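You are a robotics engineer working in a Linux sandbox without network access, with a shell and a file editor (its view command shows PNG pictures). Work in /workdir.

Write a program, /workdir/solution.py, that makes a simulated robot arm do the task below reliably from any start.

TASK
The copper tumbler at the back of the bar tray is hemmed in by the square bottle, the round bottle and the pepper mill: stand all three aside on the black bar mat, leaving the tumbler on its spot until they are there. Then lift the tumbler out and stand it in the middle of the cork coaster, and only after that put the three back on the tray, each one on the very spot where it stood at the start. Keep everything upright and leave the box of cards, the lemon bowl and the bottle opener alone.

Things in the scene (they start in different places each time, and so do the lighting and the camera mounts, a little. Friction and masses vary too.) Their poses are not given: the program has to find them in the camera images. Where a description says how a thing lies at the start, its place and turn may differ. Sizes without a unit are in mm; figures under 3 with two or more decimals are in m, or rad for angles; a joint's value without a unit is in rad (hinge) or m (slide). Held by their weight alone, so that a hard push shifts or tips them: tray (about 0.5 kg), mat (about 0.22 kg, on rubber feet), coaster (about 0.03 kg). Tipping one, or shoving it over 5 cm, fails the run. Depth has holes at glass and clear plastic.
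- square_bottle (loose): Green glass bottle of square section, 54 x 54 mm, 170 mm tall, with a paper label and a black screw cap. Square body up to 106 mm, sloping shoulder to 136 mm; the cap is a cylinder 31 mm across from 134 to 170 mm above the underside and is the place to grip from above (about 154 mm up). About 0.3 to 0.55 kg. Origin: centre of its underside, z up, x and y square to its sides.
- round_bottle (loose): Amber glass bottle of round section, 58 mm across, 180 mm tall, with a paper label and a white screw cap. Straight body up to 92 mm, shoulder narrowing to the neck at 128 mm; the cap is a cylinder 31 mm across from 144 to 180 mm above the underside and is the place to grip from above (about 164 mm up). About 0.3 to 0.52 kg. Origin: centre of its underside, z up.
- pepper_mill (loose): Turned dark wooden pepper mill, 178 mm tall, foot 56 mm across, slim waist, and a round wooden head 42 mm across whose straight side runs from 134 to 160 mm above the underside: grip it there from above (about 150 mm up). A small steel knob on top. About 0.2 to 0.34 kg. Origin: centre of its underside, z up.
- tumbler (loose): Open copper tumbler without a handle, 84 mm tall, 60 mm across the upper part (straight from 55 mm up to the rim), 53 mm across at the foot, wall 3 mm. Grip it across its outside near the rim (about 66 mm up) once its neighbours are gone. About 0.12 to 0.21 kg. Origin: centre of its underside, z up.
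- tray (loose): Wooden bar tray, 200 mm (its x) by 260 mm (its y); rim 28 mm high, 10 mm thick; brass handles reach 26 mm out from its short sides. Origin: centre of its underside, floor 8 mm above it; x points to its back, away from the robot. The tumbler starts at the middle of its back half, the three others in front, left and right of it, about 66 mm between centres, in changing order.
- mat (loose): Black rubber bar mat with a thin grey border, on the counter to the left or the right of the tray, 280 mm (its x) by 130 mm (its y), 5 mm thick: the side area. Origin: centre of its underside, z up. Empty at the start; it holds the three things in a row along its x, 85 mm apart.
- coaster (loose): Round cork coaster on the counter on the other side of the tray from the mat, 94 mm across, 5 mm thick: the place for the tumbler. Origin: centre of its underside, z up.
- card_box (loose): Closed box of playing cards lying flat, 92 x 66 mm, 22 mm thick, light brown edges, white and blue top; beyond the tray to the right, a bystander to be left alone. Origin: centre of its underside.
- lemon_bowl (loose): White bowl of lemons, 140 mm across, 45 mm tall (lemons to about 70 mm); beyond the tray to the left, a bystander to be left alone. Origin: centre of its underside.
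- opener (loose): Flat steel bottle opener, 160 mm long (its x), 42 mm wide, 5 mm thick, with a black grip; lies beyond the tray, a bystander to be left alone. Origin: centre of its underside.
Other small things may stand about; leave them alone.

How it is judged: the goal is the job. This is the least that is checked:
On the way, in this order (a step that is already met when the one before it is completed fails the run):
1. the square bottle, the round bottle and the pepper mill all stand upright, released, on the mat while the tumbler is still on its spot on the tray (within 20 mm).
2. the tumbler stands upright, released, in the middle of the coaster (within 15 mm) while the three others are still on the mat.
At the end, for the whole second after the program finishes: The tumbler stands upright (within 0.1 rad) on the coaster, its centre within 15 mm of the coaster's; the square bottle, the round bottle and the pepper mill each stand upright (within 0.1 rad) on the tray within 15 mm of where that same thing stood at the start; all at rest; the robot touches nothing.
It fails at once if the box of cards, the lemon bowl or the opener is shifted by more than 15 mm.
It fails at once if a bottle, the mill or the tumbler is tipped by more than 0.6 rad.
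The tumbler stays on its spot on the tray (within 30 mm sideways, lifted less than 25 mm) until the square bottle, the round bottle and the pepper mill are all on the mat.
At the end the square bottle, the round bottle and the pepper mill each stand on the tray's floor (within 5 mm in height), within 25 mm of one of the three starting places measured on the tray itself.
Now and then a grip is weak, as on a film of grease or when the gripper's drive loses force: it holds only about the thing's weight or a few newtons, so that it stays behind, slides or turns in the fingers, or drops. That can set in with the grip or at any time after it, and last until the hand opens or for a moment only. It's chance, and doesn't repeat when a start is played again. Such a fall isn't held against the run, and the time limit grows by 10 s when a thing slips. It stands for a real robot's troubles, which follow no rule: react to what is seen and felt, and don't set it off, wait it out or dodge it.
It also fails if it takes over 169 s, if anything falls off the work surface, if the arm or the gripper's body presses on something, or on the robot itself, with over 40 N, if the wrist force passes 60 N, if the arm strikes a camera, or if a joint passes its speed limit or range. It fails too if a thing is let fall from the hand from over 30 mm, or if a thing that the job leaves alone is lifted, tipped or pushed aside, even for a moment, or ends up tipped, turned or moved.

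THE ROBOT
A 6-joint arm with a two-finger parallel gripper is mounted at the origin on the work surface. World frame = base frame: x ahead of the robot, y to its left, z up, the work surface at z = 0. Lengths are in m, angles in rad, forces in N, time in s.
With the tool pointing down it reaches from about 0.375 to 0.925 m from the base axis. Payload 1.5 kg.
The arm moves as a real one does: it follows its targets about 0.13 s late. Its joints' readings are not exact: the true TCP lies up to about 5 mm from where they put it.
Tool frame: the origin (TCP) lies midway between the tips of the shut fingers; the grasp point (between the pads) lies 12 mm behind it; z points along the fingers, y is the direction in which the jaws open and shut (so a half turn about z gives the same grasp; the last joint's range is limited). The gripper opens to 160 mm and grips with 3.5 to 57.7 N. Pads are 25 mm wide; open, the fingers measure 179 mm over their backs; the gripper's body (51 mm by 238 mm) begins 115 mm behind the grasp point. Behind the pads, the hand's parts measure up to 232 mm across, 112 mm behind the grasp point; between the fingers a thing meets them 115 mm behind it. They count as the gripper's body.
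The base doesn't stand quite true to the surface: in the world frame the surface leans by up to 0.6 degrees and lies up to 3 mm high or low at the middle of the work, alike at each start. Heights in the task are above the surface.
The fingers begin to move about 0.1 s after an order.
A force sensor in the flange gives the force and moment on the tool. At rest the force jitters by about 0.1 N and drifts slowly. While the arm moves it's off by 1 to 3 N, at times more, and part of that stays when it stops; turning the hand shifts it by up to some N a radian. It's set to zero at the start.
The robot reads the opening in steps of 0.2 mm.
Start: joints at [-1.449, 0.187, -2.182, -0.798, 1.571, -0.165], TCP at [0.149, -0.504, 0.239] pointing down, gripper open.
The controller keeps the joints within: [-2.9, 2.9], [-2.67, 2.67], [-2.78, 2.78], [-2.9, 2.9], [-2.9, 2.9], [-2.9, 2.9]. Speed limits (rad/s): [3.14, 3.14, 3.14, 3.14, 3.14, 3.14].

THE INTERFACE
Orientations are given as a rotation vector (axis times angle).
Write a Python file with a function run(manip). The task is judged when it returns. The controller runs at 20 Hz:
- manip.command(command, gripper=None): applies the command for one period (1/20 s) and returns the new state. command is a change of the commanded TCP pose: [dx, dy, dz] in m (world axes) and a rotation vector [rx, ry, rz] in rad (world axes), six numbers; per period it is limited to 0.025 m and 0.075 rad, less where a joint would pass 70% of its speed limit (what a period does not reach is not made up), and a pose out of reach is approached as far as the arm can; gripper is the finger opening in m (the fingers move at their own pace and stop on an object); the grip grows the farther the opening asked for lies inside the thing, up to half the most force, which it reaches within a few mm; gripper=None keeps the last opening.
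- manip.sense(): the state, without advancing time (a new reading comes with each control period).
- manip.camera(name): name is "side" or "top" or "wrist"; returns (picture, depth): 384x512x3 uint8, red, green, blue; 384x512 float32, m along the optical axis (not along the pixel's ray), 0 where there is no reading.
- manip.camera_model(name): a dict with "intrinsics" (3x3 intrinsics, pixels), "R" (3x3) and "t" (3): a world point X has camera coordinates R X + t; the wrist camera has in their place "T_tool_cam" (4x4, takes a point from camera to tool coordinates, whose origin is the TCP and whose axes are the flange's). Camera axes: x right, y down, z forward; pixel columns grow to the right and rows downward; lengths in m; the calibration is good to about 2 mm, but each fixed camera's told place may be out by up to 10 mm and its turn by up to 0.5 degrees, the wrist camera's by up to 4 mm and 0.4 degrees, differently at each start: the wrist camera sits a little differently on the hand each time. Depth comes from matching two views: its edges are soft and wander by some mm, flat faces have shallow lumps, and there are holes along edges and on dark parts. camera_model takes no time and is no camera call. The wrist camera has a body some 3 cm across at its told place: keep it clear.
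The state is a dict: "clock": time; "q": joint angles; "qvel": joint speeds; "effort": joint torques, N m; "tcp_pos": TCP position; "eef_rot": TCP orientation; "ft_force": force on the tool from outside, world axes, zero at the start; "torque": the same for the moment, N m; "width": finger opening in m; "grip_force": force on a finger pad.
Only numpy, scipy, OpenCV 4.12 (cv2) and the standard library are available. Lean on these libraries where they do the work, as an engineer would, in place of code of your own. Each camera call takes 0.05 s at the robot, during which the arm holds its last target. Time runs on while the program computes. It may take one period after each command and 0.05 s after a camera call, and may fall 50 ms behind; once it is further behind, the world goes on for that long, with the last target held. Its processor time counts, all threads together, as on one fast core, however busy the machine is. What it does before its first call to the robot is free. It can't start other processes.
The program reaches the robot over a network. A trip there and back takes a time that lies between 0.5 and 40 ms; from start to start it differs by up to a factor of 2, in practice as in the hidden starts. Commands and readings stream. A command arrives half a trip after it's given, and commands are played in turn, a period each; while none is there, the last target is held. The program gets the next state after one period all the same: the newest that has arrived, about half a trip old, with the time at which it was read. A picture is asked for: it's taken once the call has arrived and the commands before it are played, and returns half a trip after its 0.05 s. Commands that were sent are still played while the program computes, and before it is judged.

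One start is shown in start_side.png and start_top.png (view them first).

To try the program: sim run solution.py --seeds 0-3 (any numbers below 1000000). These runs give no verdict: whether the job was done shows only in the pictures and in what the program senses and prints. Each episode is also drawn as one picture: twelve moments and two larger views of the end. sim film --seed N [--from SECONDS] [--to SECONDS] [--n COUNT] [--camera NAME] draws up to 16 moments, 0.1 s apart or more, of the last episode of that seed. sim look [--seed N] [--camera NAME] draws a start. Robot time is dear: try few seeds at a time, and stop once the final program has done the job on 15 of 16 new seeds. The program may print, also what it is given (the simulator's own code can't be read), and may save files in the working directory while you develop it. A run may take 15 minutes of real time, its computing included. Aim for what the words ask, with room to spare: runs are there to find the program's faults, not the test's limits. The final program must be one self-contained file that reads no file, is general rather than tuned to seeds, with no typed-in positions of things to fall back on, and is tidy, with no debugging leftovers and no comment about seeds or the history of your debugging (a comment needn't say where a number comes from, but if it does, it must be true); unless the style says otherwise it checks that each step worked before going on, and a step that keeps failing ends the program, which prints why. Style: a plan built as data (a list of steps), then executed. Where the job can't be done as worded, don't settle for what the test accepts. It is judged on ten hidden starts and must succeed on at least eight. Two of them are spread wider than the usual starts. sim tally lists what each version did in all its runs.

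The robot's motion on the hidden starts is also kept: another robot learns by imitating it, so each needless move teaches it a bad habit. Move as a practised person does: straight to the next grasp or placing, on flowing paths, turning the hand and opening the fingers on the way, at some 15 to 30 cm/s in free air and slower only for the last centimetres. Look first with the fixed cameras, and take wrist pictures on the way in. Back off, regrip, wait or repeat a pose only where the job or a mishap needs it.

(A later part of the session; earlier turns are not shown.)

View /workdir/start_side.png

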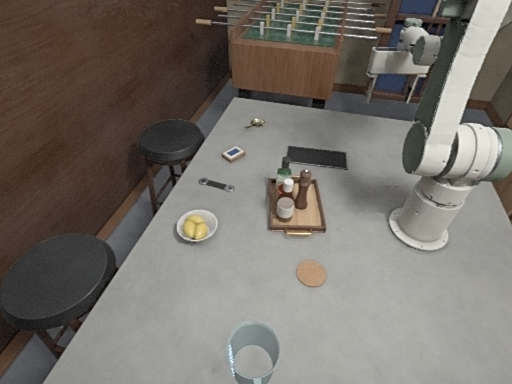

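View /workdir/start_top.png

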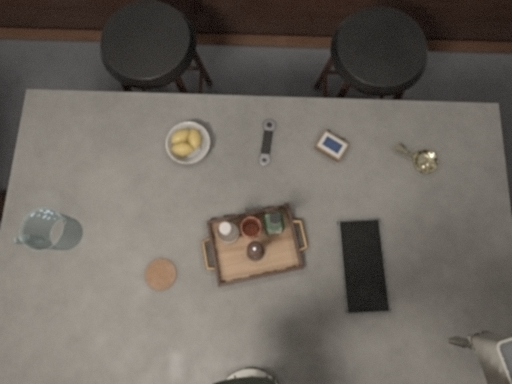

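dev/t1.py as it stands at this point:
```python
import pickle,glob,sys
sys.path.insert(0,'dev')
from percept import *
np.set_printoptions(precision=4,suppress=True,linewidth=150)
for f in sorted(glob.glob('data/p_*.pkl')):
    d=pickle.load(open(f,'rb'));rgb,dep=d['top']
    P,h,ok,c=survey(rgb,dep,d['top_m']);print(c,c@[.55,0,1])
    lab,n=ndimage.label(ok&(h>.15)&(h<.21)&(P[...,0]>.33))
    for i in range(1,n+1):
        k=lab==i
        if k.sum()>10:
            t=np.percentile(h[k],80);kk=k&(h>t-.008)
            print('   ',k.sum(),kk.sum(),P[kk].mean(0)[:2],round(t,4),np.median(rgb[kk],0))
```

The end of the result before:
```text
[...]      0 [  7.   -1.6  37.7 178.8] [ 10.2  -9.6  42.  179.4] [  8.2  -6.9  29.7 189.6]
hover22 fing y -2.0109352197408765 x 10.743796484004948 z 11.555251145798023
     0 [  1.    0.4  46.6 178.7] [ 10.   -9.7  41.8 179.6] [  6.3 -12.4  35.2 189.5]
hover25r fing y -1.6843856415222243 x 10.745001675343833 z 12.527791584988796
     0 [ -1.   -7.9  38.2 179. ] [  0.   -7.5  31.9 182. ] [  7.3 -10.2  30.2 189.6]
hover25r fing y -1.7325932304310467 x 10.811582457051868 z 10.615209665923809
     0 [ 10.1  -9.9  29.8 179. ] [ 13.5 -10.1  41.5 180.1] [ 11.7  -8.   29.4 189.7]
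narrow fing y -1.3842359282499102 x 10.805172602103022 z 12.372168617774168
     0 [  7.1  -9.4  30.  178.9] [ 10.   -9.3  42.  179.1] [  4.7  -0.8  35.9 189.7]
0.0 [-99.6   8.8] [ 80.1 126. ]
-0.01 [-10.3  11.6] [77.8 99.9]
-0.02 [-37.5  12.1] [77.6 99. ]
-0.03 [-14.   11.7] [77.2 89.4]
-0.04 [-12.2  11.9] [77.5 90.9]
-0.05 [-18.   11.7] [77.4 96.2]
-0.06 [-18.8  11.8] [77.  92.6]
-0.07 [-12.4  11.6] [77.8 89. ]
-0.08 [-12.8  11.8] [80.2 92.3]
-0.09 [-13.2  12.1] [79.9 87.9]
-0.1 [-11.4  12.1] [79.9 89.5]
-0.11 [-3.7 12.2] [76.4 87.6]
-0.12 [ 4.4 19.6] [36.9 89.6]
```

```bash
cd /workdir; cat > solution.py <<'E'
"""Free the copper tumbler from the bar tray, stand it on the coaster, restore the tray.

The top camera gives the layout, from which the plan is built as a list of steps.
The wrist camera corrects each grasp and placing on the way in and confirms each result.
Lengths are in m. A "height" is above the counter; "z" is in the robot's frame.
A pose is (x, y, z, yaw) of the TCP, the tool pointing down.
"""
import itertools
from collections import deque
from dataclasses import dataclass

import cv2
import numpy as np
from scipy import ndimage, optimize
from scipy.spatial.transform import Rotation

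# The robot.
PERIOD = 0.05
ARM_LAG = 0.12
PICTURE_AGE = 0.053         # a picture is this much older than the state that follows it
PAD_DEPTH = 0.012           # from the finger tips to the grasp point
MIN_REACH, MAX_REACH = 0.385, 0.91
SQUEEZE = 0.006             # how far inside a thing the opening is asked for
JAW_ROOM = 0.028            # opening beyond a thing's width

# The furniture.
TRAY_SIZE, TRAY_FLOOR, TRAY_RIM = (0.200, 0.260), 0.008, 0.028
MAT_SIZE, MAT_TOP, MAT_PITCH = (0.280, 0.130), 0.005, 0.085
COASTER_RADIUS, COASTER_TOP = 0.047, 0.005
GLASS_HEIGHT = 0.20         # assumed for whatever leaves a hole in the depth
TALLEST = 0.225             # anything higher is the robot

# The motion.
FREE_SPEED, CARRY_SPEED, CREEP_SPEED = 0.28, 0.22, 0.012
ACCELERATION = 0.8
TURN_LENGTH = 0.25          # path length that one radian of yaw counts for
STEP = 0.002                # spacing of the points of a path
ROUNDING = 0.03             # a corner's curve starts this far before it
CARRY_HEIGHT = 0.060        # a thing that has slid to the finger tips still clears the rim
HEADROOM, SIDEROOM = 0.025, 0.020
CREEP_ABOVE, CREEP_BELOW = 0.003, 0.012
TOUCH_FORCE, BUMP_FORCE = 3.0, 12.0

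ATTEMPTS = 4


class Mishap(Exception):
    """A step went wrong in a way that another attempt may put right."""


class GiveUp(Exception):
    """The job cannot go on."""


@dataclass(eq=False)
class Thing:
    name: str
    radius: float           # of its footprint
    height: float
    crown: float            # height of its top as the depth shows it
    grip_height: float
    grip_width: float
    band: float             # how far below the crown its outline is measured
    hollow: bool = False
    xy: np.ndarray = None
    base: float = TRAY_FLOOR    # height of what it stands on
    yaw: float = None           # of the hand, where it last let go of it

    @property
    def top(self):
        return self.base + self.height

    @property
    def opening(self):
        return self.grip_width + JAW_ROOM


@dataclass(eq=False)
class Spot:
    name: str
    xy: np.ndarray
    base: float
    tolerance: float
    yaw: float = None       # of the hand, where a thing's turn is to be restored


@dataclass
class Step:
    thing: Thing
    origin: Spot
    target: Spot

    def __str__(self):
        return f"{self.thing.name} from {self.origin.name} to {self.target.name}"


def norm(vectors):
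    return np.linalg.norm(vectors, axis=-1)


def smoothstep(u):
    u = np.clip(u, 0.0, 1.0)
    return u * u * (3 - 2 * u)


def turn(angle):
    """The matrix whose columns are the x and y axes of a frame turned by angle."""
    return np.array([[np.cos(angle), -np.sin(angle)], [np.sin(angle), np.cos(angle)]])


# ---------------------------------------------------------------- seeing

class Grid:
    """Square cells over the part of the counter that the arm works on."""
    CELL = 0.004
    CORNER = np.array([0.12, -0.68])
    SHAPE = (220, 340)

    @classmethod
    def index(cls, xy):
        cells = np.rint((xy - cls.CORNER) / cls.CELL).astype(int)
        return tuple(np.clip(cells[..., k], 0, cls.SHAPE[k] - 1) for k in (0, 1))

    @classmethod
    def centres(cls):
        return cls.CORNER + np.dstack(np.indices(cls.SHAPE)) * cls.CELL

    @classmethod
    def draw(cls, xy, values):
        """The greatest value in each cell; the border takes what lies outside and is cleared."""
        image = np.zeros(cls.SHAPE, np.float32)
        np.maximum.at(image, cls.index(xy), np.asarray(values, np.float32))
        image[[0, -1], :] = image[:, [0, -1]] = 0
        return image

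    @classmethod
    def offsets(cls, reach):
        """Offsets from the middle of a square filter kernel."""
        half = int(np.ceil(reach / cls.CELL))
        return np.dstack(np.mgrid[-half:half + 1, -half:half + 1]) * cls.CELL

    @classmethod
    def peak(cls, score):
        return cls.CORNER + np.array(np.unravel_index(score.argmax(), cls.SHAPE)) * cls.CELL


def back_project(depth, intrinsics, rotation, origin):
    """The point of each pixel, in the frame in which the camera has this rotation and origin."""
    rows, columns = np.indices(depth.shape, dtype=np.float32)
    scaled = cv2.merge([columns * depth, rows * depth, depth])
    return cv2.transform(scaled, np.c_[rotation @ np.linalg.inv(intrinsics), origin])


class View:
    """One picture as points in the world, with the counter's plane fitted to them."""

    def __init__(self, rgb, depth, intrinsics, rotation, origin, hidden=None):
        self.rgb = rgb
        self.origin = origin
        self.to_ray = rotation @ np.linalg.inv(intrinsics)
        self.holes = depth <= 0
        self.valid = ~self.holes if hidden is None else ~self.holes & ~hidden
        points = back_project(depth, intrinsics, rotation, origin)
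        self.xy = points[..., :2]
        sample = points[::4, ::4][self.valid[::4, ::4]]
        sample = sample[(abs(sample[:, 2]) < 0.03) & (norm(sample[:, :2]) < 1.0)]
        if len(sample) < 500:
            raise GiveUp("the camera does not see the counter")
        terms = np.c_[sample[:, :2], np.ones(len(sample))]
        self.plane = np.array([0, 0, np.median(sample[:, 2])])
        for tolerance in (0.015, 0.006, 0.003, 0.002):
            near = abs(sample[:, 2] - terms @ self.plane) < tolerance
            self.plane = np.linalg.lstsq(terms[near], sample[near, 2], rcond=None)[0]
        self.height = cv2.transform(points, np.array([[*-self.plane[:2], 1, -self.plane[2]]]))

    def counter_z(self, xy):
        return float(self.plane @ [*xy, 1])

    def on_level(self, pixels, height):
        """Where the rays of these (column, row) pixels cross a height."""
        rays = np.c_[pixels, np.ones(len(pixels))] @ self.to_ray.T
        drop = self.counter_z(self.origin[:2]) + height - self.origin[2]
        along = drop / (rays[:, 2] - rays[:, :2] @ self.plane[:2])
        return self.origin[:2] + rays[:, :2] * along[:, None]

    def between(self, low, high):
        return self.valid & (self.height > low) & (self.height < high)


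def blobs(mask, least):
    """The connected parts of a mask that have at least so many pixels."""
    count, labels, stats, _ = cv2.connectedComponentsWithStats(mask.astype(np.uint8))
    return [labels == k for k in range(1, count) if stats[k, cv2.CC_STAT_AREA] >= least]


def outline(mask):
    contours, _ = cv2.findContours(mask.astype(np.uint8), cv2.RETR_EXTERNAL, cv2.CHAIN_APPROX_NONE)
    return max(contours, key=len)[:, 0]


def hull_circle(xy):
    """Centre and diameter of the points' convex hull."""
    moments = cv2.moments(cv2.convexHull((xy * 1000).astype(np.float32)))
    area = max(moments["m00"], 1e-6)
    return np.array([moments["m10"], moments["m01"]]) / area / 1000, np.sqrt(area / np.pi) / 500


def fit_circle(xy, radius, guess):
    """Centre of a circle of known radius, and the share of its round that the points cover."""
    centre = optimize.least_squares(lambda c: norm(xy - c) - radius, guess,
                                    loss="cauchy", f_scale=0.0015, max_nfev=20).x
    on = xy[abs(norm(xy - centre) - radius) < 0.004] - centre
    sectors = np.histogram(np.arctan2(on[:, 1], on[:, 0]), 18, (-np.pi, np.pi))[0]
    return centre, np.mean(sectors > 0)


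def measure(view, thing, near, slack=0.012):
    """Centre of an upright thing and the height it stands at; None unless it is plainly seen."""
    radius = thing.grip_width / 2
    mask = view.between(thing.crown - thing.band - 0.005, thing.crown + 0.02)
    xy, height = view.xy[mask], view.height[mask]
    close = norm(xy - near) < radius + slack
    if close.sum() < 25:
        return None
    xy, height = xy[close], height[close]
    crown = np.percentile(height, 85)
    xy = xy[height > crown - thing.band]
    if thing.hollow:
        centre, cover = fit_circle(xy, radius - 0.0015, near)
        whole = cover > 0.5
    else:
        centre, diameter = hull_circle(xy)
        whole = abs(diameter / thing.grip_width - 0.98) < 0.2
    return (centre, crown - thing.crown) if whole else None


def find_heads(view):
    """Centre and colour of everything whose top is as high as a cap or the mill's head."""
    heads = []
    for blob in blobs(view.between(0.155, 0.21), 25):
        blob &= view.height > np.percentile(view.height[blob], 85) - 0.012
        centre, diameter = hull_circle(view.xy[blob])
        if 0.018 < diameter < 0.055:
            heads.append((centre, np.median(view.rgb[blob], axis=0)))
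    return heads


def find_rim(view, tumbler, others, allowed):
    """Rough centre of the best ring like the tumbler's rim in the allowed cells of the grid."""
    xy = view.xy[view.between(tumbler.height - 0.018, tumbler.height + 0.018)]
    for other in others:
        xy = xy[norm(xy - other.xy) > other.grip_width / 2 + 0.016]
    distance = norm(Grid.offsets(0.04))
    kernel = 1.0 * (abs(distance - tumbler.radius + 0.002) < 0.004) - (distance < 0.016)
    return Grid.peak(cv2.filter2D(Grid.draw(xy, np.ones(len(xy))), -1, kernel) * allowed)


def find_tray(view):
    """Centre and heading of the rectangle that best matches the tray's rim."""
    xy = view.xy[view.between(TRAY_RIM - 0.010, TRAY_RIM + 0.010)]
    rim = Grid.draw(xy, np.ones(len(xy)))
    best = (0.0, None, None)
    for heading in np.radians(np.arange(-88, 90, 4)):
        outside = (abs(Grid.offsets(0.18) @ turn(heading)) - np.array(TRAY_SIZE) / 2).max(axis=2)
        band = abs(outside + 0.005) < 0.006
        score = cv2.filter2D(rim, -1, (1.0 * band - 0.3 * (outside < -0.02)) / band.sum())
        if score.max() > best[0]:
            best = (score.max(), Grid.peak(score), heading)
    if best[0] < 0.25:
        raise GiveUp("the tray is not to be seen")
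    return best[1:]


def find_mat(view):
    """Centre and heading of the dark flat rectangle that is closest to the mat's size."""
    grey = cv2.GaussianBlur(view.rgb.max(axis=2), (3, 3), 0)
    flat = view.between(-0.01, 0.013)
    best = (0.05, None, None)
    for share in (0.45, 0.55, 0.65, 0.75):
        dark = (grey < share * np.median(grey[flat])) & (flat | view.holes)
        dark = cv2.morphologyEx(dark.astype(np.uint8), cv2.MORPH_OPEN, np.ones((3, 3)))
        for blob in blobs(dark, 1000):
            edge = view.on_level(outline(blob), MAT_TOP).astype(np.float32)
            centre, sides, angle = cv2.minAreaRect(edge)
            empty = 1 - cv2.contourArea(edge) / np.prod(sides)
            error = abs(np.sort(sides)[::-1] + 0.010 - MAT_SIZE).sum() + 0.1 * empty
            if error < best[0]:
                heading = np.radians(angle + (0 if sides[0] > sides[1] else 90))
                best = (error, np.array(centre), (heading + np.pi / 2) % np.pi - np.pi / 2)
    if best[1] is None:
        raise GiveUp("the mat is not to be seen")
    return best[1:]


def find_coasters(view):
    """Centres of the flat cork-coloured discs of the coaster's size, the most complete first."""
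    red, _, blue = cv2.split(cv2.GaussianBlur(view.rgb, (3, 3), 0).astype(np.float32))
    warmth = (red - blue) / (red + blue + 1)
    flat = view.between(-0.008, 0.013)
    cork = flat & (warmth > np.median(warmth[::4, ::4][flat[::4, ::4]]) + 0.08)
    covered = cv2.dilate((view.height > 0.02).astype(np.uint8) & ~view.holes, np.ones((9, 9)))
    found = []
    for blob in blobs(cork, 300):
        pixels = outline(blob)
        edge = view.on_level(pixels, COASTER_TOP)
        if not 1.2 * COASTER_RADIUS < hull_circle(edge)[1] < 2.3 * COASTER_RADIUS:
            continue
        free = edge[covered[pixels[:, 1], pixels[:, 0]] == 0]
        if len(free) > 30:
            found.append(fit_circle(free, COASTER_RADIUS, edge.mean(axis=0)))
    return [centre for centre, cover in sorted(found, key=lambda f: -f[1]) if cover > 0.35]


class Scene:
    """Where everything is: first from the top camera, then kept up with the wrist camera."""

    def __init__(self, view):
        self.square = Thing("square bottle", 0.038, 0.170, 0.170, 0.152, 0.031, 0.008)
        self.round = Thing("round bottle", 0.029, 0.180, 0.180, 0.161, 0.031, 0.008)
        self.mill = Thing("pepper mill", 0.028, 0.178, 0.171, 0.148, 0.042, 0.018)
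        self.tumbler = Thing("tumbler", 0.030, 0.084, 0.083, 0.065, 0.060, 0.014, hollow=True)
        self.three = [self.square, self.round, self.mill]
        self.things = self.three + [self.tumbler]
        self.tray_xy, self.tray_heading = find_tray(view)
        mat_xy, self.heading = find_mat(view)
        self._find_things(view)
        coasters = [xy for xy in find_coasters(view) if not self.on_tray(xy, 0.03)]
        if not coasters:
            raise GiveUp("the coaster is not to be seen")
        self.coaster = Spot("the coaster", coasters[0], COASTER_TOP, 0.009)
        self.slots = [Spot("the mat", mat_xy + turn(self.heading)[:, 0] * MAT_PITCH * k,
                           MAT_TOP, 0.016) for k in (-1, 0, 1)]
        self.homes = {thing: Spot("the tray", thing.xy.copy(), TRAY_FLOOR, 0.009)
                      for thing in self.things}
        self.clutter = self._map_clutter(view, mat_xy)
        self.plane = view.plane
        self.shift = np.zeros(2)    # from the top camera's world to the arm's
        self.registered = False

    def on_tray(self, xy, margin):
        local = (xy - self.tray_xy) @ turn(self.tray_heading)
        return (abs(local) < np.array(TRAY_SIZE) / 2 + margin).all(axis=-1)

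    def _find_things(self, view):
        heads = [head for head in find_heads(view) if self.on_tray(head[0], 0)]
        if len(heads) != 3:
            raise GiveUp(f"{len(heads)} tall things are seen on the tray instead of 3")
        heads.sort(key=lambda head: head[1][2])
        self.round.xy = heads.pop()[0]                          # the white cap
        heads.sort(key=lambda head: head[1][0] / (head[1][2] + 1))
        self.square.xy, self.mill.xy = (head[0] for head in heads)  # black, then brown
        rough = find_rim(view, self.tumbler, self.three, self.on_tray(Grid.centres(), -0.025))
        seen = measure(view, self.tumbler, rough, 0.006)
        if seen is None:
            raise GiveUp("the tumbler is not to be seen")
        self.tumbler.xy = seen[0]

    def _map_clutter(self, view, mat_xy):
        """Height map of the bystanders; glass fills the space that its depth holes hide."""
        robot = cv2.dilate(view.between(TALLEST, np.inf).astype(np.uint8), np.ones((13, 13))) > 0
        solid = view.between(0.012, TALLEST) & ~robot
        solid = cv2.morphologyEx(solid.astype(np.uint8), cv2.MORPH_OPEN, np.ones((2, 2))) > 0
        solid &= view.valid & ~self.on_tray(view.xy, 0.012)
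        clutter = Grid.draw(view.xy[solid], view.height[solid])
        glass = cv2.morphologyEx((view.holes & ~robot).astype(np.uint8), cv2.MORPH_OPEN,
                                 np.ones((5, 5)))
        pixels = np.argwhere(glass)[:, ::-1]
        on_mat = (abs((view.on_level(pixels, 0) - mat_xy) @ turn(self.heading))
                  < np.array(MAT_SIZE) / 2).all(axis=1)
        pixels = pixels[~on_mat & ~self.on_tray(view.on_level(pixels, 0.09), 0.01)]
        for height in np.linspace(GLASS_HEIGHT / 4, GLASS_HEIGHT, 4):
            layer = Grid.draw(view.on_level(pixels, height), np.full(len(pixels), height))
            clutter = np.maximum(clutter, layer)
        return clutter

    def register(self, view):
        """Move the top camera's layout to where the wrist camera sees the three tall things."""
        heads = [head[0] for head in find_heads(view)]
        shifts = [head - thing.xy for thing in self.three for head in heads
                  if norm(head - thing.xy) < 0.035]
        if not shifts:
            raise Mishap("the wrist camera does not see the things on the tray")
        self.shift = np.median(shifts, axis=0)
        for item in (*self.things, *self.homes.values(), *self.slots, self.coaster):
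            item.xy = item.xy + self.shift
        self.tray_xy = self.tray_xy + self.shift
        self.plane = view.plane
        self.registered = True

    def counter_z(self, xy):
        return float(self.plane @ [*xy, 1])

    def others(self, thing):
        return [other for other in self.things if other is not thing]

    def clutter_height(self, xy, reach):
        """Height of the tallest bystander within reach of each point."""
        disc = (norm(Grid.offsets(reach)) <= reach).astype(np.uint8)
        return cv2.dilate(self.clutter, disc)[Grid.index(xy - self.shift)]

    def obstacle_height(self, xy, reach, thing):
        """Height of the tallest bystander or other thing within reach of each point."""
        height = self.clutter_height(xy, reach)
        for other in self.others(thing):
            height = np.maximum(height, other.top * (norm(xy - other.xy) < other.radius + reach))
        return height

    def hand_yaw(self, thing, xy, base, wanted):
        """The yaw nearest the wanted one at which the open hand is clear of its surroundings."""
        tips = base + thing.grip_height - PAD_DEPTH
        across = np.r_[thing.opening / 2 + 0.005, 0.06, 0.085, 0.11]
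        underside = np.tile(tips + np.array([0.0, 0.115, 0.115, 0.115]), 2)
        yaws = wanted + np.array(sorted(np.linspace(-1.5, 1.5, 13), key=abs))
        jaws = np.c_[-np.sin(yaws), np.cos(yaws)]
        points = xy + jaws[:, None] * np.r_[across, -across][:, None]
        height = self.clutter_height(points, 0.03)
        for other in self.others(thing):
            near = norm(points - other.xy) < other.grip_width / 2 + 0.022
            height = np.maximum(height, other.top * near)
        return yaws[np.maximum(height + 0.01 - underside, 0).max(axis=1).argmin()]


# ---------------------------------------------------------------- paths

def curves(start, end, bends, leads):
    """A family of cubic Bezier curves between two points, with their lengths and bending."""
    chord = end - start
    side = np.array([-chord[1], chord[0]]) / max(norm(chord), 1e-6)
    handles = list(itertools.product(leads, bends))
    first = np.array([start + lead * chord + bend * side for lead, bend in handles])
    second = np.array([end - lead * chord + bend * side for lead, bend in handles])
    first, second = np.repeat(first, len(handles), axis=0), np.tile(second, (len(handles), 1))
    u = np.linspace(0, 1, 41)[:, None]
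    points = ((1 - u) ** 3 * start + 3 * u * (1 - u) ** 2 * first[:, None]
              + 3 * u * u * (1 - u) * second[:, None] + u ** 3 * end)
    bending = norm(start - 2 * first + second) + norm(first - 2 * second + end)
    reach = norm(points)
    beyond = (np.maximum(min(MIN_REACH, norm(start), norm(end)) - reach, 0)
              + np.maximum(reach - MAX_REACH, 0)).max(axis=1)
    return points, norm(np.diff(points, axis=1)).sum(axis=1) + 0.1 * bending + 10 * beyond


def arc_length(path):
    return np.r_[0, np.cumsum(norm(np.diff(path, axis=0) * [1, 1, 1, TURN_LENGTH]))]


def resample(path):
    along = arc_length(path)
    even = np.linspace(0, along[-1], max(int(along[-1] / STEP), 2) + 1)
    return np.column_stack([np.interp(even, along, column) for column in path.T])


def arch(start, end, route, first_z, last_z):
    """Up from one pose, along a route while turning, and down to another, corners rounded."""
    u = np.r_[0, np.cumsum(norm(np.diff(route, axis=0)) + 1e-9)]
    u /= u[-1]
    middle = np.c_[route, first_z + (last_z - first_z) * u, start[3] + (end[3] - start[3]) * u]
    path = resample(np.vstack([start, middle, end]))
    half = min(int(ROUNDING / STEP), len(path) - 1)
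    padded = np.pad(path, ((half, half), (0, 0)), mode="reflect", reflect_type="odd")
    return ndimage.uniform_filter1d(padded, 2 * half + 1, axis=0)[half:-half]


def reach_path(scene, thing, start, end, first_z):
    """The empty hand's way to a thing: over whatever stands between, and no higher."""
    routes, cost = curves(start[:2], end[:2], np.linspace(-0.12, 0.12, 9), [1 / 3])
    route = routes[cost.argmin()]
    counter = scene.counter_z(end[:2])
    needed = counter + scene.obstacle_height(route, 0.055, thing) + HEADROOM
    needed = np.maximum(needed, counter + scene.obstacle_height(route, 0.13, thing) - 0.09)
    u = np.linspace(0, 1, len(route))
    last_z = max(counter + thing.top + 0.04, end[2])
    rises = sorted(itertools.product(np.arange(0, 0.22, 0.01), repeat=2),
                   key=lambda rise: sum(rise) + 0.1 * max(rise))
    ends = np.array(rises) + [first_z, last_z]
    clear = (ends[:, :1] * (1 - u) + ends[:, 1:] * u >= needed).all(axis=1)
    return arch(start, end, route, *ends[clear.argmax()])


def carry_path(scene, thing, start, end, base):
    """The way with a thing in hand: low and round its neighbours, over them only if need be."""
    routes, cost = curves(start[:2], end[:2], np.linspace(-0.21, 0.21, 15), [0.03, 1 / 3])
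    height = scene.clutter_height(routes, thing.radius + SIDEROOM)
    for other in scene.others(thing):
        distance = norm(routes - other.xy)
        # Where it starts or ends close beside a neighbour, it is enough to draw away from it.
        room = thing.radius + other.radius + SIDEROOM
        for xy in (start[:2], end[:2]):
            room = np.minimum(room, norm(xy - other.xy) - 0.001 + 0.35 * norm(routes - xy))
        height = np.maximum(height, other.top * (distance < room))
    height = np.maximum(height.max(axis=1) + HEADROOM, CARRY_HEIGHT)
    best = (cost + 4 * height).argmin()
    lift = height[best]
    return arch(start, end, routes[best], start[2] - thing.base + lift, end[2] - base + lift)


def speed_limits(path, top_speed, end_speed, creep):
    """Arc length, and the speed allowed by the curves, the careful ending and the braking."""
    along = arc_length(path)
    tangent = np.gradient(path[:, :3], along, axis=0)
    curvature = norm(np.gradient(tangent, along, axis=0))
    speed = np.minimum(top_speed, np.sqrt(1.2 * ACCELERATION / (curvature + 1e-6)))
    speed = np.minimum(speed, end_speed + 5.0 * np.maximum(along[-1] - creep - along, 0))
    braking = np.minimum.accumulate((speed ** 2 + 2 * ACCELERATION * along)[::-1])[::-1]
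    return along, np.sqrt(braking - 2 * ACCELERATION * along)


def bend_to(path, goal):
    """The rest of a path, eased over to a corrected goal."""
    along = arc_length(path)
    u = along / along[-1]
    weight = np.c_[smoothstep(u / 0.7), smoothstep(u / 0.7), u, u]
    return resample(path + weight * (goal - path[-1]))


# ---------------------------------------------------------------- the arm

class Arm:
    """Streams poses to the robot and takes wrist pictures in the world frame."""

    def __init__(self, manip):
        self.manip = manip
        self.state = manip.sense()
        axes = Rotation.from_rotvec(self.state["eef_rot"]).as_matrix()
        self.sent = np.r_[self.state["tcp_pos"], np.arctan2(axes[1, 0], axes[0, 0])]
        self.pose = self.sent.copy()    # where the TCP is meant to be
        self.velocity = np.zeros(4)
        self.offset = np.zeros(4)       # where it settles, less where it was sent
        self.history = deque([self.sent] * 6, maxlen=6)
        self.forces = deque([self.state["ft_force"]], maxlen=8)
        model = manip.camera_model("wrist")
        self.intrinsics, self.mount = model["intrinsics"], np.array(model["T_tool_cam"])

    @property
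    def width(self):
        return self.state["width"]

    def go(self, pose, opening=None):
        """One period towards a pose. The offset is learnt on the axes that are nearly still."""
        change = pose - self.offset - self.sent
        self.state = self.manip.command([*change[:3], 0, 0, change[3]], opening)
        self.sent = self.sent + change
        self.velocity, self.pose = pose - self.pose, np.array(pose)
        self.history.append(self.sent)
        self.forces.append(self.state["ft_force"])
        if self.state["grip_force"] < 1:
            recent = np.array(self.history)[:, :3]
            behind = [np.interp(5 - ARM_LAG / PERIOD, range(6), axis) for axis in recent.T]
            gain = 0.25 * np.exp(-np.ptp(recent, axis=0) / 0.008)
            self.offset[:3] += gain * (self.state["tcp_pos"] - behind - self.offset[:3])

    def hold(self, periods, opening=None, until=lambda: False):
        for _ in range(periods):
            self.go(self.pose, opening)
            if until():
                return True
        return False

    def brake(self):
        for _ in range(3):
            self.go(self.pose + 0.55 * self.velocity)
        self.hold(1)

    def yield_to_contact(self):
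        """Take back the part of the command that the arm has not yet followed."""
        self.go(np.r_[self.state["tcp_pos"], self.pose[3]])

    def follow(self, path, top_speed, end_speed=0.03, creep=0.0, cues=(), stop=lambda left: False):
        """Run along a path; True if stop(distance left) ended it early.

        A cue is (distance left, action). The action may return a corrected end pose.
        """
        cues = sorted(cues, key=lambda cue: -cue[0])
        along, limit = speed_limits(path, top_speed, end_speed, creep)
        done = speed = 0.0
        while done < along[-1]:
            allowed = np.interp(done + 0.5 * speed * PERIOD, along, limit)
            speed = min(speed + ACCELERATION * PERIOD, allowed)
            done += speed * PERIOD
            self.go(np.array([np.interp(done, along, column) for column in path.T]))
            if stop(along[-1] - done):
                return True
            while cues and along[-1] - done <= cues[0][0]:
                goal = cues.pop(0)[1]()
                ahead = along > done + STEP / 2
                if goal is not None and ahead.any():
                    path, done = bend_to(np.vstack([self.pose, path[ahead]]), goal), 0.0
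                    along, limit = speed_limits(path, top_speed, end_speed, creep)
        return False

    def tool_points(self, depth):
        return back_project(depth, self.intrinsics, self.mount[:3, :3], self.mount[:3, 3])

    def centre_camera(self):
        """Correct the wrist camera's sideways place: the open fingers are symmetric about y = 0."""
        _, depth = self.manip.camera("wrist")
        x, y, z = self.tool_points(depth)[depth > 0].T
        face = (z > -0.05) & (z < -0.01) & (x > 0) & (abs(abs(y) - self.width / 2) < 0.02)
        if face.any():
            face &= x > np.percentile(x[face], 90) - 0.003
        sides = [y[face & (sign * y > 0)] for sign in (1, -1)]
        if min(map(len, sides)) > 30:
            self.mount[1, 3] -= np.mean([np.median(side) for side in sides])

    def look(self):
        """A wrist view with the hand masked out, and the hand's pose when it was taken."""
        before = self.manip.sense()
        rgb, depth = self.manip.camera("wrist")
        after = self.state = self.manip.sense()
        share = min(PICTURE_AGE / max(after["clock"] - before["clock"], 1e-6), 1.0)
        tcp = after["tcp_pos"] + share * (before["tcp_pos"] - after["tcp_pos"])
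        first, last = (Rotation.from_rotvec(state["eef_rot"]) for state in (before, after))
        axes = (Rotation.from_rotvec(share * (first * last.inv()).as_rotvec()) * last).as_matrix()
        x, y, z = cv2.split(self.tool_points(depth))
        fingers = (z < 0.006) & (abs(x) < 0.018) & (abs(abs(y) - self.width / 2 - 0.006) < 0.008)
        hand = ((fingers | (z < -0.10)) & (depth > 0)).astype(np.uint8)
        view = View(rgb, depth, self.intrinsics, axes @ self.mount[:3, :3],
                    tcp + axes @ self.mount[:3, 3], cv2.dilate(hand, np.ones((7, 7))) > 0)
        return view, tcp


def measure_held(view, tcp, thing):
    """How far the top of the thing in hand lies above the finger tips; None if it is not there."""
    tips = tcp[2] - view.counter_z(tcp[:2])
    mask = view.between(tips - 0.015, tips + 0.05)
    height = view.height[mask][norm(view.xy[mask] - tcp[:2]) < thing.grip_width / 2 + 0.012]
    return np.percentile(height, 85) - tips if len(height) > 40 else None


# ---------------------------------------------------------------- the plan

def transfer_cost(moves, start, standing):
    """Length of a series of (thing, goal) moves, with a penalty for others in the direct way."""
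    cost, standing = 0.0, dict(standing)
    for thing, goal in moves:
        origin = standing.pop(thing)
        line = np.linspace(origin, goal, 20)
        cost += norm(origin - start) + norm(goal - origin)
        for other, xy in standing.items():
            cost += 4 * max(thing.radius + other.radius + 0.005 - norm(line - xy).min(), 0)
        standing[thing] = start = goal
    return cost


def build_plan(scene, hand_xy):
    """Three things to the mat, the tumbler to the coaster, and the three back."""
    homes = scene.homes
    standing = {thing: thing.xy for thing in scene.things}
    out = min((list(zip(order, slots)) for order in itertools.permutations(scene.three)
               for slots in itertools.permutations(scene.slots)),
              key=lambda pairs: transfer_cost([(thing, slot.xy) for thing, slot in pairs],
                                              hand_xy, standing))
    standing = {thing: slot.xy for thing, slot in out}
    back = min(itertools.permutations(out),
               key=lambda pairs: transfer_cost([(thing, homes[thing].xy) for thing, _ in pairs],
                                               scene.coaster.xy, standing))
    return ([Step(thing, homes[thing], slot) for thing, slot in out]
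            + [Step(scene.tumbler, homes[scene.tumbler], scene.coaster)]
            + [Step(thing, slot, homes[thing]) for thing, slot in back])


class Job:
    """Executes steps, checks each one, and tries again after a mishap."""

    def __init__(self, manip):
        rgb, depth = manip.camera("top")
        model = manip.camera_model("top")
        rotation = np.array(model["R"]).T
        self.scene = Scene(View(rgb, depth, model["intrinsics"], rotation, -rotation @ model["t"]))
        self.arm = Arm(manip)
        self.arm.centre_camera()
        self.clear_z = self.arm.pose[2]     # where the fingers are above what they last held

    def execute(self, step):
        for attempt in range(ATTEMPTS):
            try:
                if attempt:
                    self.find_again(step.thing)
                    if self.stands_on(step.thing, step.target):
                        return
                self.pick(step.thing, step.origin)
                self.place(step.thing, step.target)
                return
            except Mishap as mishap:
                print(f"{self.arm.state['clock']:.1f} s, {step}: {mishap}")
        raise GiveUp(f"{step} failed {ATTEMPTS} times")

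    def stands_on(self, thing, spot):
        return norm(thing.xy - spot.xy) < spot.tolerance and abs(thing.base - spot.base) < 0.005

    def grip_pose(self, thing, xy, base, yaw):
        return np.r_[xy, self.scene.counter_z(xy) + base + thing.grip_height - PAD_DEPTH, yaw]

    def pick(self, thing, origin):
        arm, scene = self.arm, self.scene
        wanted = scene.heading if thing.yaw is None else thing.yaw
        yaw = scene.hand_yaw(thing, thing.xy, thing.base, wanted)
        untouched = thing.yaw is None

        def goal():
            return self.grip_pose(thing, thing.xy, thing.base, yaw)

        def set_jaws():
            arm.jaws = thing.opening

        def register():
            scene.register(arm.look()[0])
            return goal()

        def aim():
            view, _ = arm.look()
            seen = measure(view, thing, thing.xy)
            if seen is None or abs(seen[1] - thing.base) > 0.007:
                arm.brake()
                raise Mishap("it is not seen standing where it was")
            scene.plane, thing.xy = view.plane, seen[0]
            return goal()

        def bumped(left):
            return left < 0.05 and arm.forces[-1][2] - arm.forces[0][2] > BUMP_FORCE

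        path = reach_path(scene, thing, arm.pose, goal(), max(self.clear_z, arm.pose[2]))
        sunk = thing.height - thing.grip_height + PAD_DEPTH
        cues = [(arc_length(path)[-1] - (self.clear_z - arm.pose[2]), set_jaws), (sunk + 0.045, aim)]
        if not scene.registered:
            cues.append((0.20, register))
        if arm.follow(path, FREE_SPEED, cues=cues, stop=bumped):
            arm.yield_to_contact()
            raise Mishap("the fingers met something on the way down")
        if untouched:
            origin.xy, origin.yaw = thing.xy.copy(), yaw
        thing.yaw = yaw
        self.clear_z = arm.pose[2] + sunk + 0.035
        self.close_on(thing)

    def close_on(self, thing):
        arm = self.arm
        widths = deque([np.inf], maxlen=2)

        def settled():
            widths.append(arm.width)
            return arm.state["grip_force"] > 15 and np.ptp(widths) < 0.0005

        arm.hold(20, thing.grip_width - SQUEEZE, settled)
        if abs(arm.width - thing.grip_width) > 0.004:
            raise Mishap(f"the fingers closed to {arm.width * 1000:.0f} mm")
        if arm.state["grip_force"] < 15:
            raise Mishap("the grip is weak")

    def place(self, thing, spot):
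        arm, scene = self.arm, self.scene
        yaw = scene.hand_yaw(thing, spot.xy, spot.base, scene.heading) if spot.yaw is None else spot.yaw
        held_width = arm.width
        sunk = thing.crown - thing.grip_height + PAD_DEPTH
        resting = [None]

        def goal(slid=0.0):
            return self.grip_pose(thing, spot.xy, spot.base + slid - CREEP_BELOW, yaw)

        def aim():
            resting[0] = np.median(np.array(arm.forces)[:, 2])
            view, tcp = arm.look()
            scene.plane = view.plane
            if spot is scene.coaster:
                for xy in find_coasters(view):
                    if norm(xy - spot.xy) < 0.02:
                        spot.xy = xy
            above = measure_held(view, tcp, thing)
            slid = 0.0 if above is None else sunk - above
            return goal(slid if slid > 0.003 else 0.0)

        def lost():
            return arm.width < held_width - 0.003

        def stop(left):
            if lost():
                return True
            if resting[0] is None:
                return False
            slow = left < CREEP_BELOW + CREEP_ABOVE + 0.004
            return arm.forces[-1][2] - resting[0] > (TOUCH_FORCE if slow else 2 * TOUCH_FORCE) + 0

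        path = carry_path(scene, thing, arm.pose, goal(), spot.base - CREEP_BELOW)
        cues = [(CREEP_BELOW + CARRY_HEIGHT + 0.02, aim)]
        touched = arm.follow(path, CARRY_SPEED, CREEP_SPEED, CREEP_BELOW + CREEP_ABOVE, cues, stop)
        thing.xy, thing.yaw = arm.state["tcp_pos"][:2].copy(), arm.pose[3]
        if lost():
            arm.brake()
            self.clear_z = arm.pose[2]
            raise Mishap("it slipped out of the fingers")
        arm.yield_to_contact()
        self.clear_z = arm.pose[2] + sunk + 0.04
        arm.hold(12, thing.opening, lambda: arm.width > thing.grip_width + 0.012)
        seen = measure(arm.look()[0], thing, thing.xy)
        if seen is None:
            raise Mishap("it is not seen standing after the release")
        thing.xy, thing.base = seen
        if not self.stands_on(thing, spot):
            raise Mishap(f"it stands {norm(thing.xy - spot.xy) * 1000:.0f} mm off its place")
        thing.base = spot.base

    def rise(self, z):
        if z > self.arm.pose[2] + 0.005:
            goal = np.r_[self.arm.pose[:2], z, self.arm.pose[3]]
            self.arm.follow(resample(np.array([self.arm.pose, goal])), FREE_SPEED, 0.05)

    def find_again(self, thing):
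        raise GiveUp("todo")


def run(manip):
    try:
        job = Job(manip)
        for step in build_plan(job.scene, job.arm.pose[:2]):
            job.execute(step)
        job.rise(job.clear_z)
        job.arm.hold(3)
        print("done")
    except GiveUp as reason:
        print(f"stopped: {reason}")
E
python3 - <<'E'
s=open('/workdir/solution.py').read()
s=s.replace("""    def go(self, pose, opening=None):""","""    def go(self, pose):""").replace("change[3]], opening)","change[3]], self.jaws)")
s=s.replace("""    def hold(self, periods, opening=None, until=lambda: False):
        for _ in range(periods):
            self.go(self.pose, opening)""","""    def hold(self, periods, until=lambda: False):
        for _ in range(periods):
            self.go(self.pose)""")
s=s.replace("        self.velocity = np.zeros(4)\n","        self.velocity = np.zeros(4)\n        self.jaws = None                # the opening asked for\n")
s=s.replace("        arm.hold(20, thing.grip_width - SQUEEZE, settled)","        arm.jaws = thing.grip_width - SQUEEZE\n        arm.hold(20, settled)")
s=s.replace("        arm.yield_to_contact()\n        self.clear_z = arm.pose[2] + sunk + 0.04\n        arm.hold(12, thing.opening, lambda","        arm.jaws = thing.opening\n        arm.yield_to_contact()\n        self.clear_z = arm.pose[2] + sunk + 0.04\n        arm.hold(12, lambda")
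open('/workdir/solution.py','w').write(s)
E
cat > dev/off.py <<'E'
import pickle,glob,sys,time
sys.path.insert(0,'/workdir')
from solution import *
np.set_printoptions(precision=3,suppress=True,linewidth=170)
out=[]
for f in sorted(glob.glob('data/p_*.pkl')):
    d=pickle.load(open(f,'rb'));m=d['top_m'];R=m['R'].T
    t0=time.process_time()
    v=View(*d['top'],m['intrinsics'],R,-R@m['t'])
    try: sc=Scene(v)
    except GiveUp as e: print(f,e);continue
    t1=time.process_time()
    pose=np.array([.149,-.504,.239,-1.28]);plan=build_plan(sc,pose[:2]);t2=time.process_time()
    S=2;im=cv2.resize(cv2.applyColorMap(np.clip(sc.clutter*1200,0,255).astype('u1'),cv2.COLORMAP_BONE),None,fx=S,fy=S)
    px=lambda xy:np.rint(((np.array(xy)-Grid.CORNER)/Grid.CELL*S)[...,::-1]).astype(np.int32)
    for t,c in zip(sc.things,((0,255,0),(255,255,255),(0,100,200),(0,0,255))): cv2.circle(im,tuple(map(int,px(t.xy))),int(t.radius/Grid.CELL*S),c,1)
    for s in sc.slots+[sc.coaster]:cv2.circle(im,tuple(map(int,px(s.xy))),14,(128,128,128),1)
    cv2.polylines(im,[px(sc.tray_xy+np.array([[1,1],[1,-1],[-1,-1],[-1,1]])*[.1,.13]@turn(sc.tray_heading).T)],True,(0,128,128))
    cz=pose[2];info=[];tm=0
    for i,st in enumerate(plan):
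        t=st.thing;a=time.process_time();y=sc.hand_yaw(t,t.xy,t.base,sc.heading)
        g=np.r_[t.xy,sc.counter_z(t.xy)+t.base+t.grip_height-.012,y];p=reach_path(sc,t,pose,g,cz);b=time.process_time()
        y2=sc.hand_yaw(t,st.target.xy,st.target.base,sc.heading)
        e=np.r_[st.target.xy,sc.counter_z(st.target.xy)+st.target.base+t.grip_height-.012,y2];q=carry_path(sc,t,g,e,st.target.base);tm=max(tm,time.process_time()-b,b-a)
        if i==0:cv2.polylines(im,[px(p[:,:2])],False,(90,90,90))
        cv2.polylines(im,[px(q[:,:2])],False,(255,200,0) if i<4 else (255,0,255))
        info.append('%s %.0f/%.0f%s'%(t.name[:3],p[:,2].max()*1000,(q[:,2].max()-g[2])*1000,'' if y==y2==sc.heading else ' Y%.1f,%.1f'%(y,y2)))
        t.xy=st.target.xy;t.base=st.target.base;pose=e;cz=e[2]+.07
    print('%.2f %.2f %.3f'%(t1-t0,t2-t1,tm),info)
    out.append(im[::-1,::-1][40:,90:-90])
while len(out)%4:out.append(out[0]*0)
cv2.imwrite('pics/plan.png',np.vstack([np.hstack(out[i:i+4]) for i in range(0,len(out),4)]))
E
OMP_NUM_THREADS=1 OPENBLAS_NUM_THREADS=1 python3 dev/off.py
```

View /workdir/pics/plan.png

```text
0.19 0.00 0.019 ['pep 239/52', 'rou 226/109', 'squ 223/52', 'tum 237/52', 'rou 220/55', 'pep 226/55', 'squ 214/55']
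0.20 0.00 0.018 ['squ 239/52', 'pep 215/52', 'rou 218/109', 'tum 217/53 Y-0.0,0.2', 'rou 210/57', 'pep 218/56', 'squ 204/57']
0.21 0.00 0.020 ['pep 239/52', 'rou 234/52', 'squ 232/52', 'tum 235/52', 'squ 218/57', 'rou 233/55', 'pep 234/55']
0.19 0.00 0.018 ['squ 239/52', 'pep 217/52', 'rou 219/52', 'tum 219/52', 'rou 211/57', 'pep 219/56', 'squ 206/56']
0.18 0.00 0.019 ['rou 239/52', 'squ 213/110', 'pep 214/52', 'tum 215/52', 'pep 209/55', 'rou 214/55', 'squ 215/55']
0.20 0.00 0.019 ['rou 239/54', 'squ 228/54', 'pep 228/54', 'tum 229/52', 'pep 224/55', 'squ 226/55', 'rou 229/55']
0.18 0.00 0.019 ['squ 239/53', 'rou 226/53', 'pep 225/52', 'tum 223/52 Y0.1,0.3', 'pep 217/56', 'rou 224/55', 'squ 225/55']
0.19 0.00 0.018 ['pep 239/52', 'squ 217/54', 'rou 227/52', 'tum 223/54', 'rou 216/60', 'squ 226/59', 'pep 219/58']
0.19 0.00 0.018 ['squ 239/52', 'rou 228/52', 'pep 228/109', 'tum 233/52', 'pep 220/57', 'rou 225/56', 'squ 227/56']
0.20 0.00 0.018 ['squ 239/52', 'rou 223/52', 'pep 223/52', 'tum 219/52', 'pep 213/58', 'rou 220/56', 'squ 222/57']
data/p_1799221650134.pkl the tumbler is not to be seen
0.21 0.00 0.020 ['pep 239/52', 'rou 226/52', 'squ 222/52', 'tum 227/53', 'squ 210/57', 'rou 223/56', 'pep 226/56']
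0.19 0.00 0.018 ['pep 239/52', 'rou 224/52', 'squ 220/109', 'tum 216/52', 'squ 218/56', 'rou 221/56', 'pep 224/56']
data/p_1799221650725.pkl the tumbler is not to be seen
```

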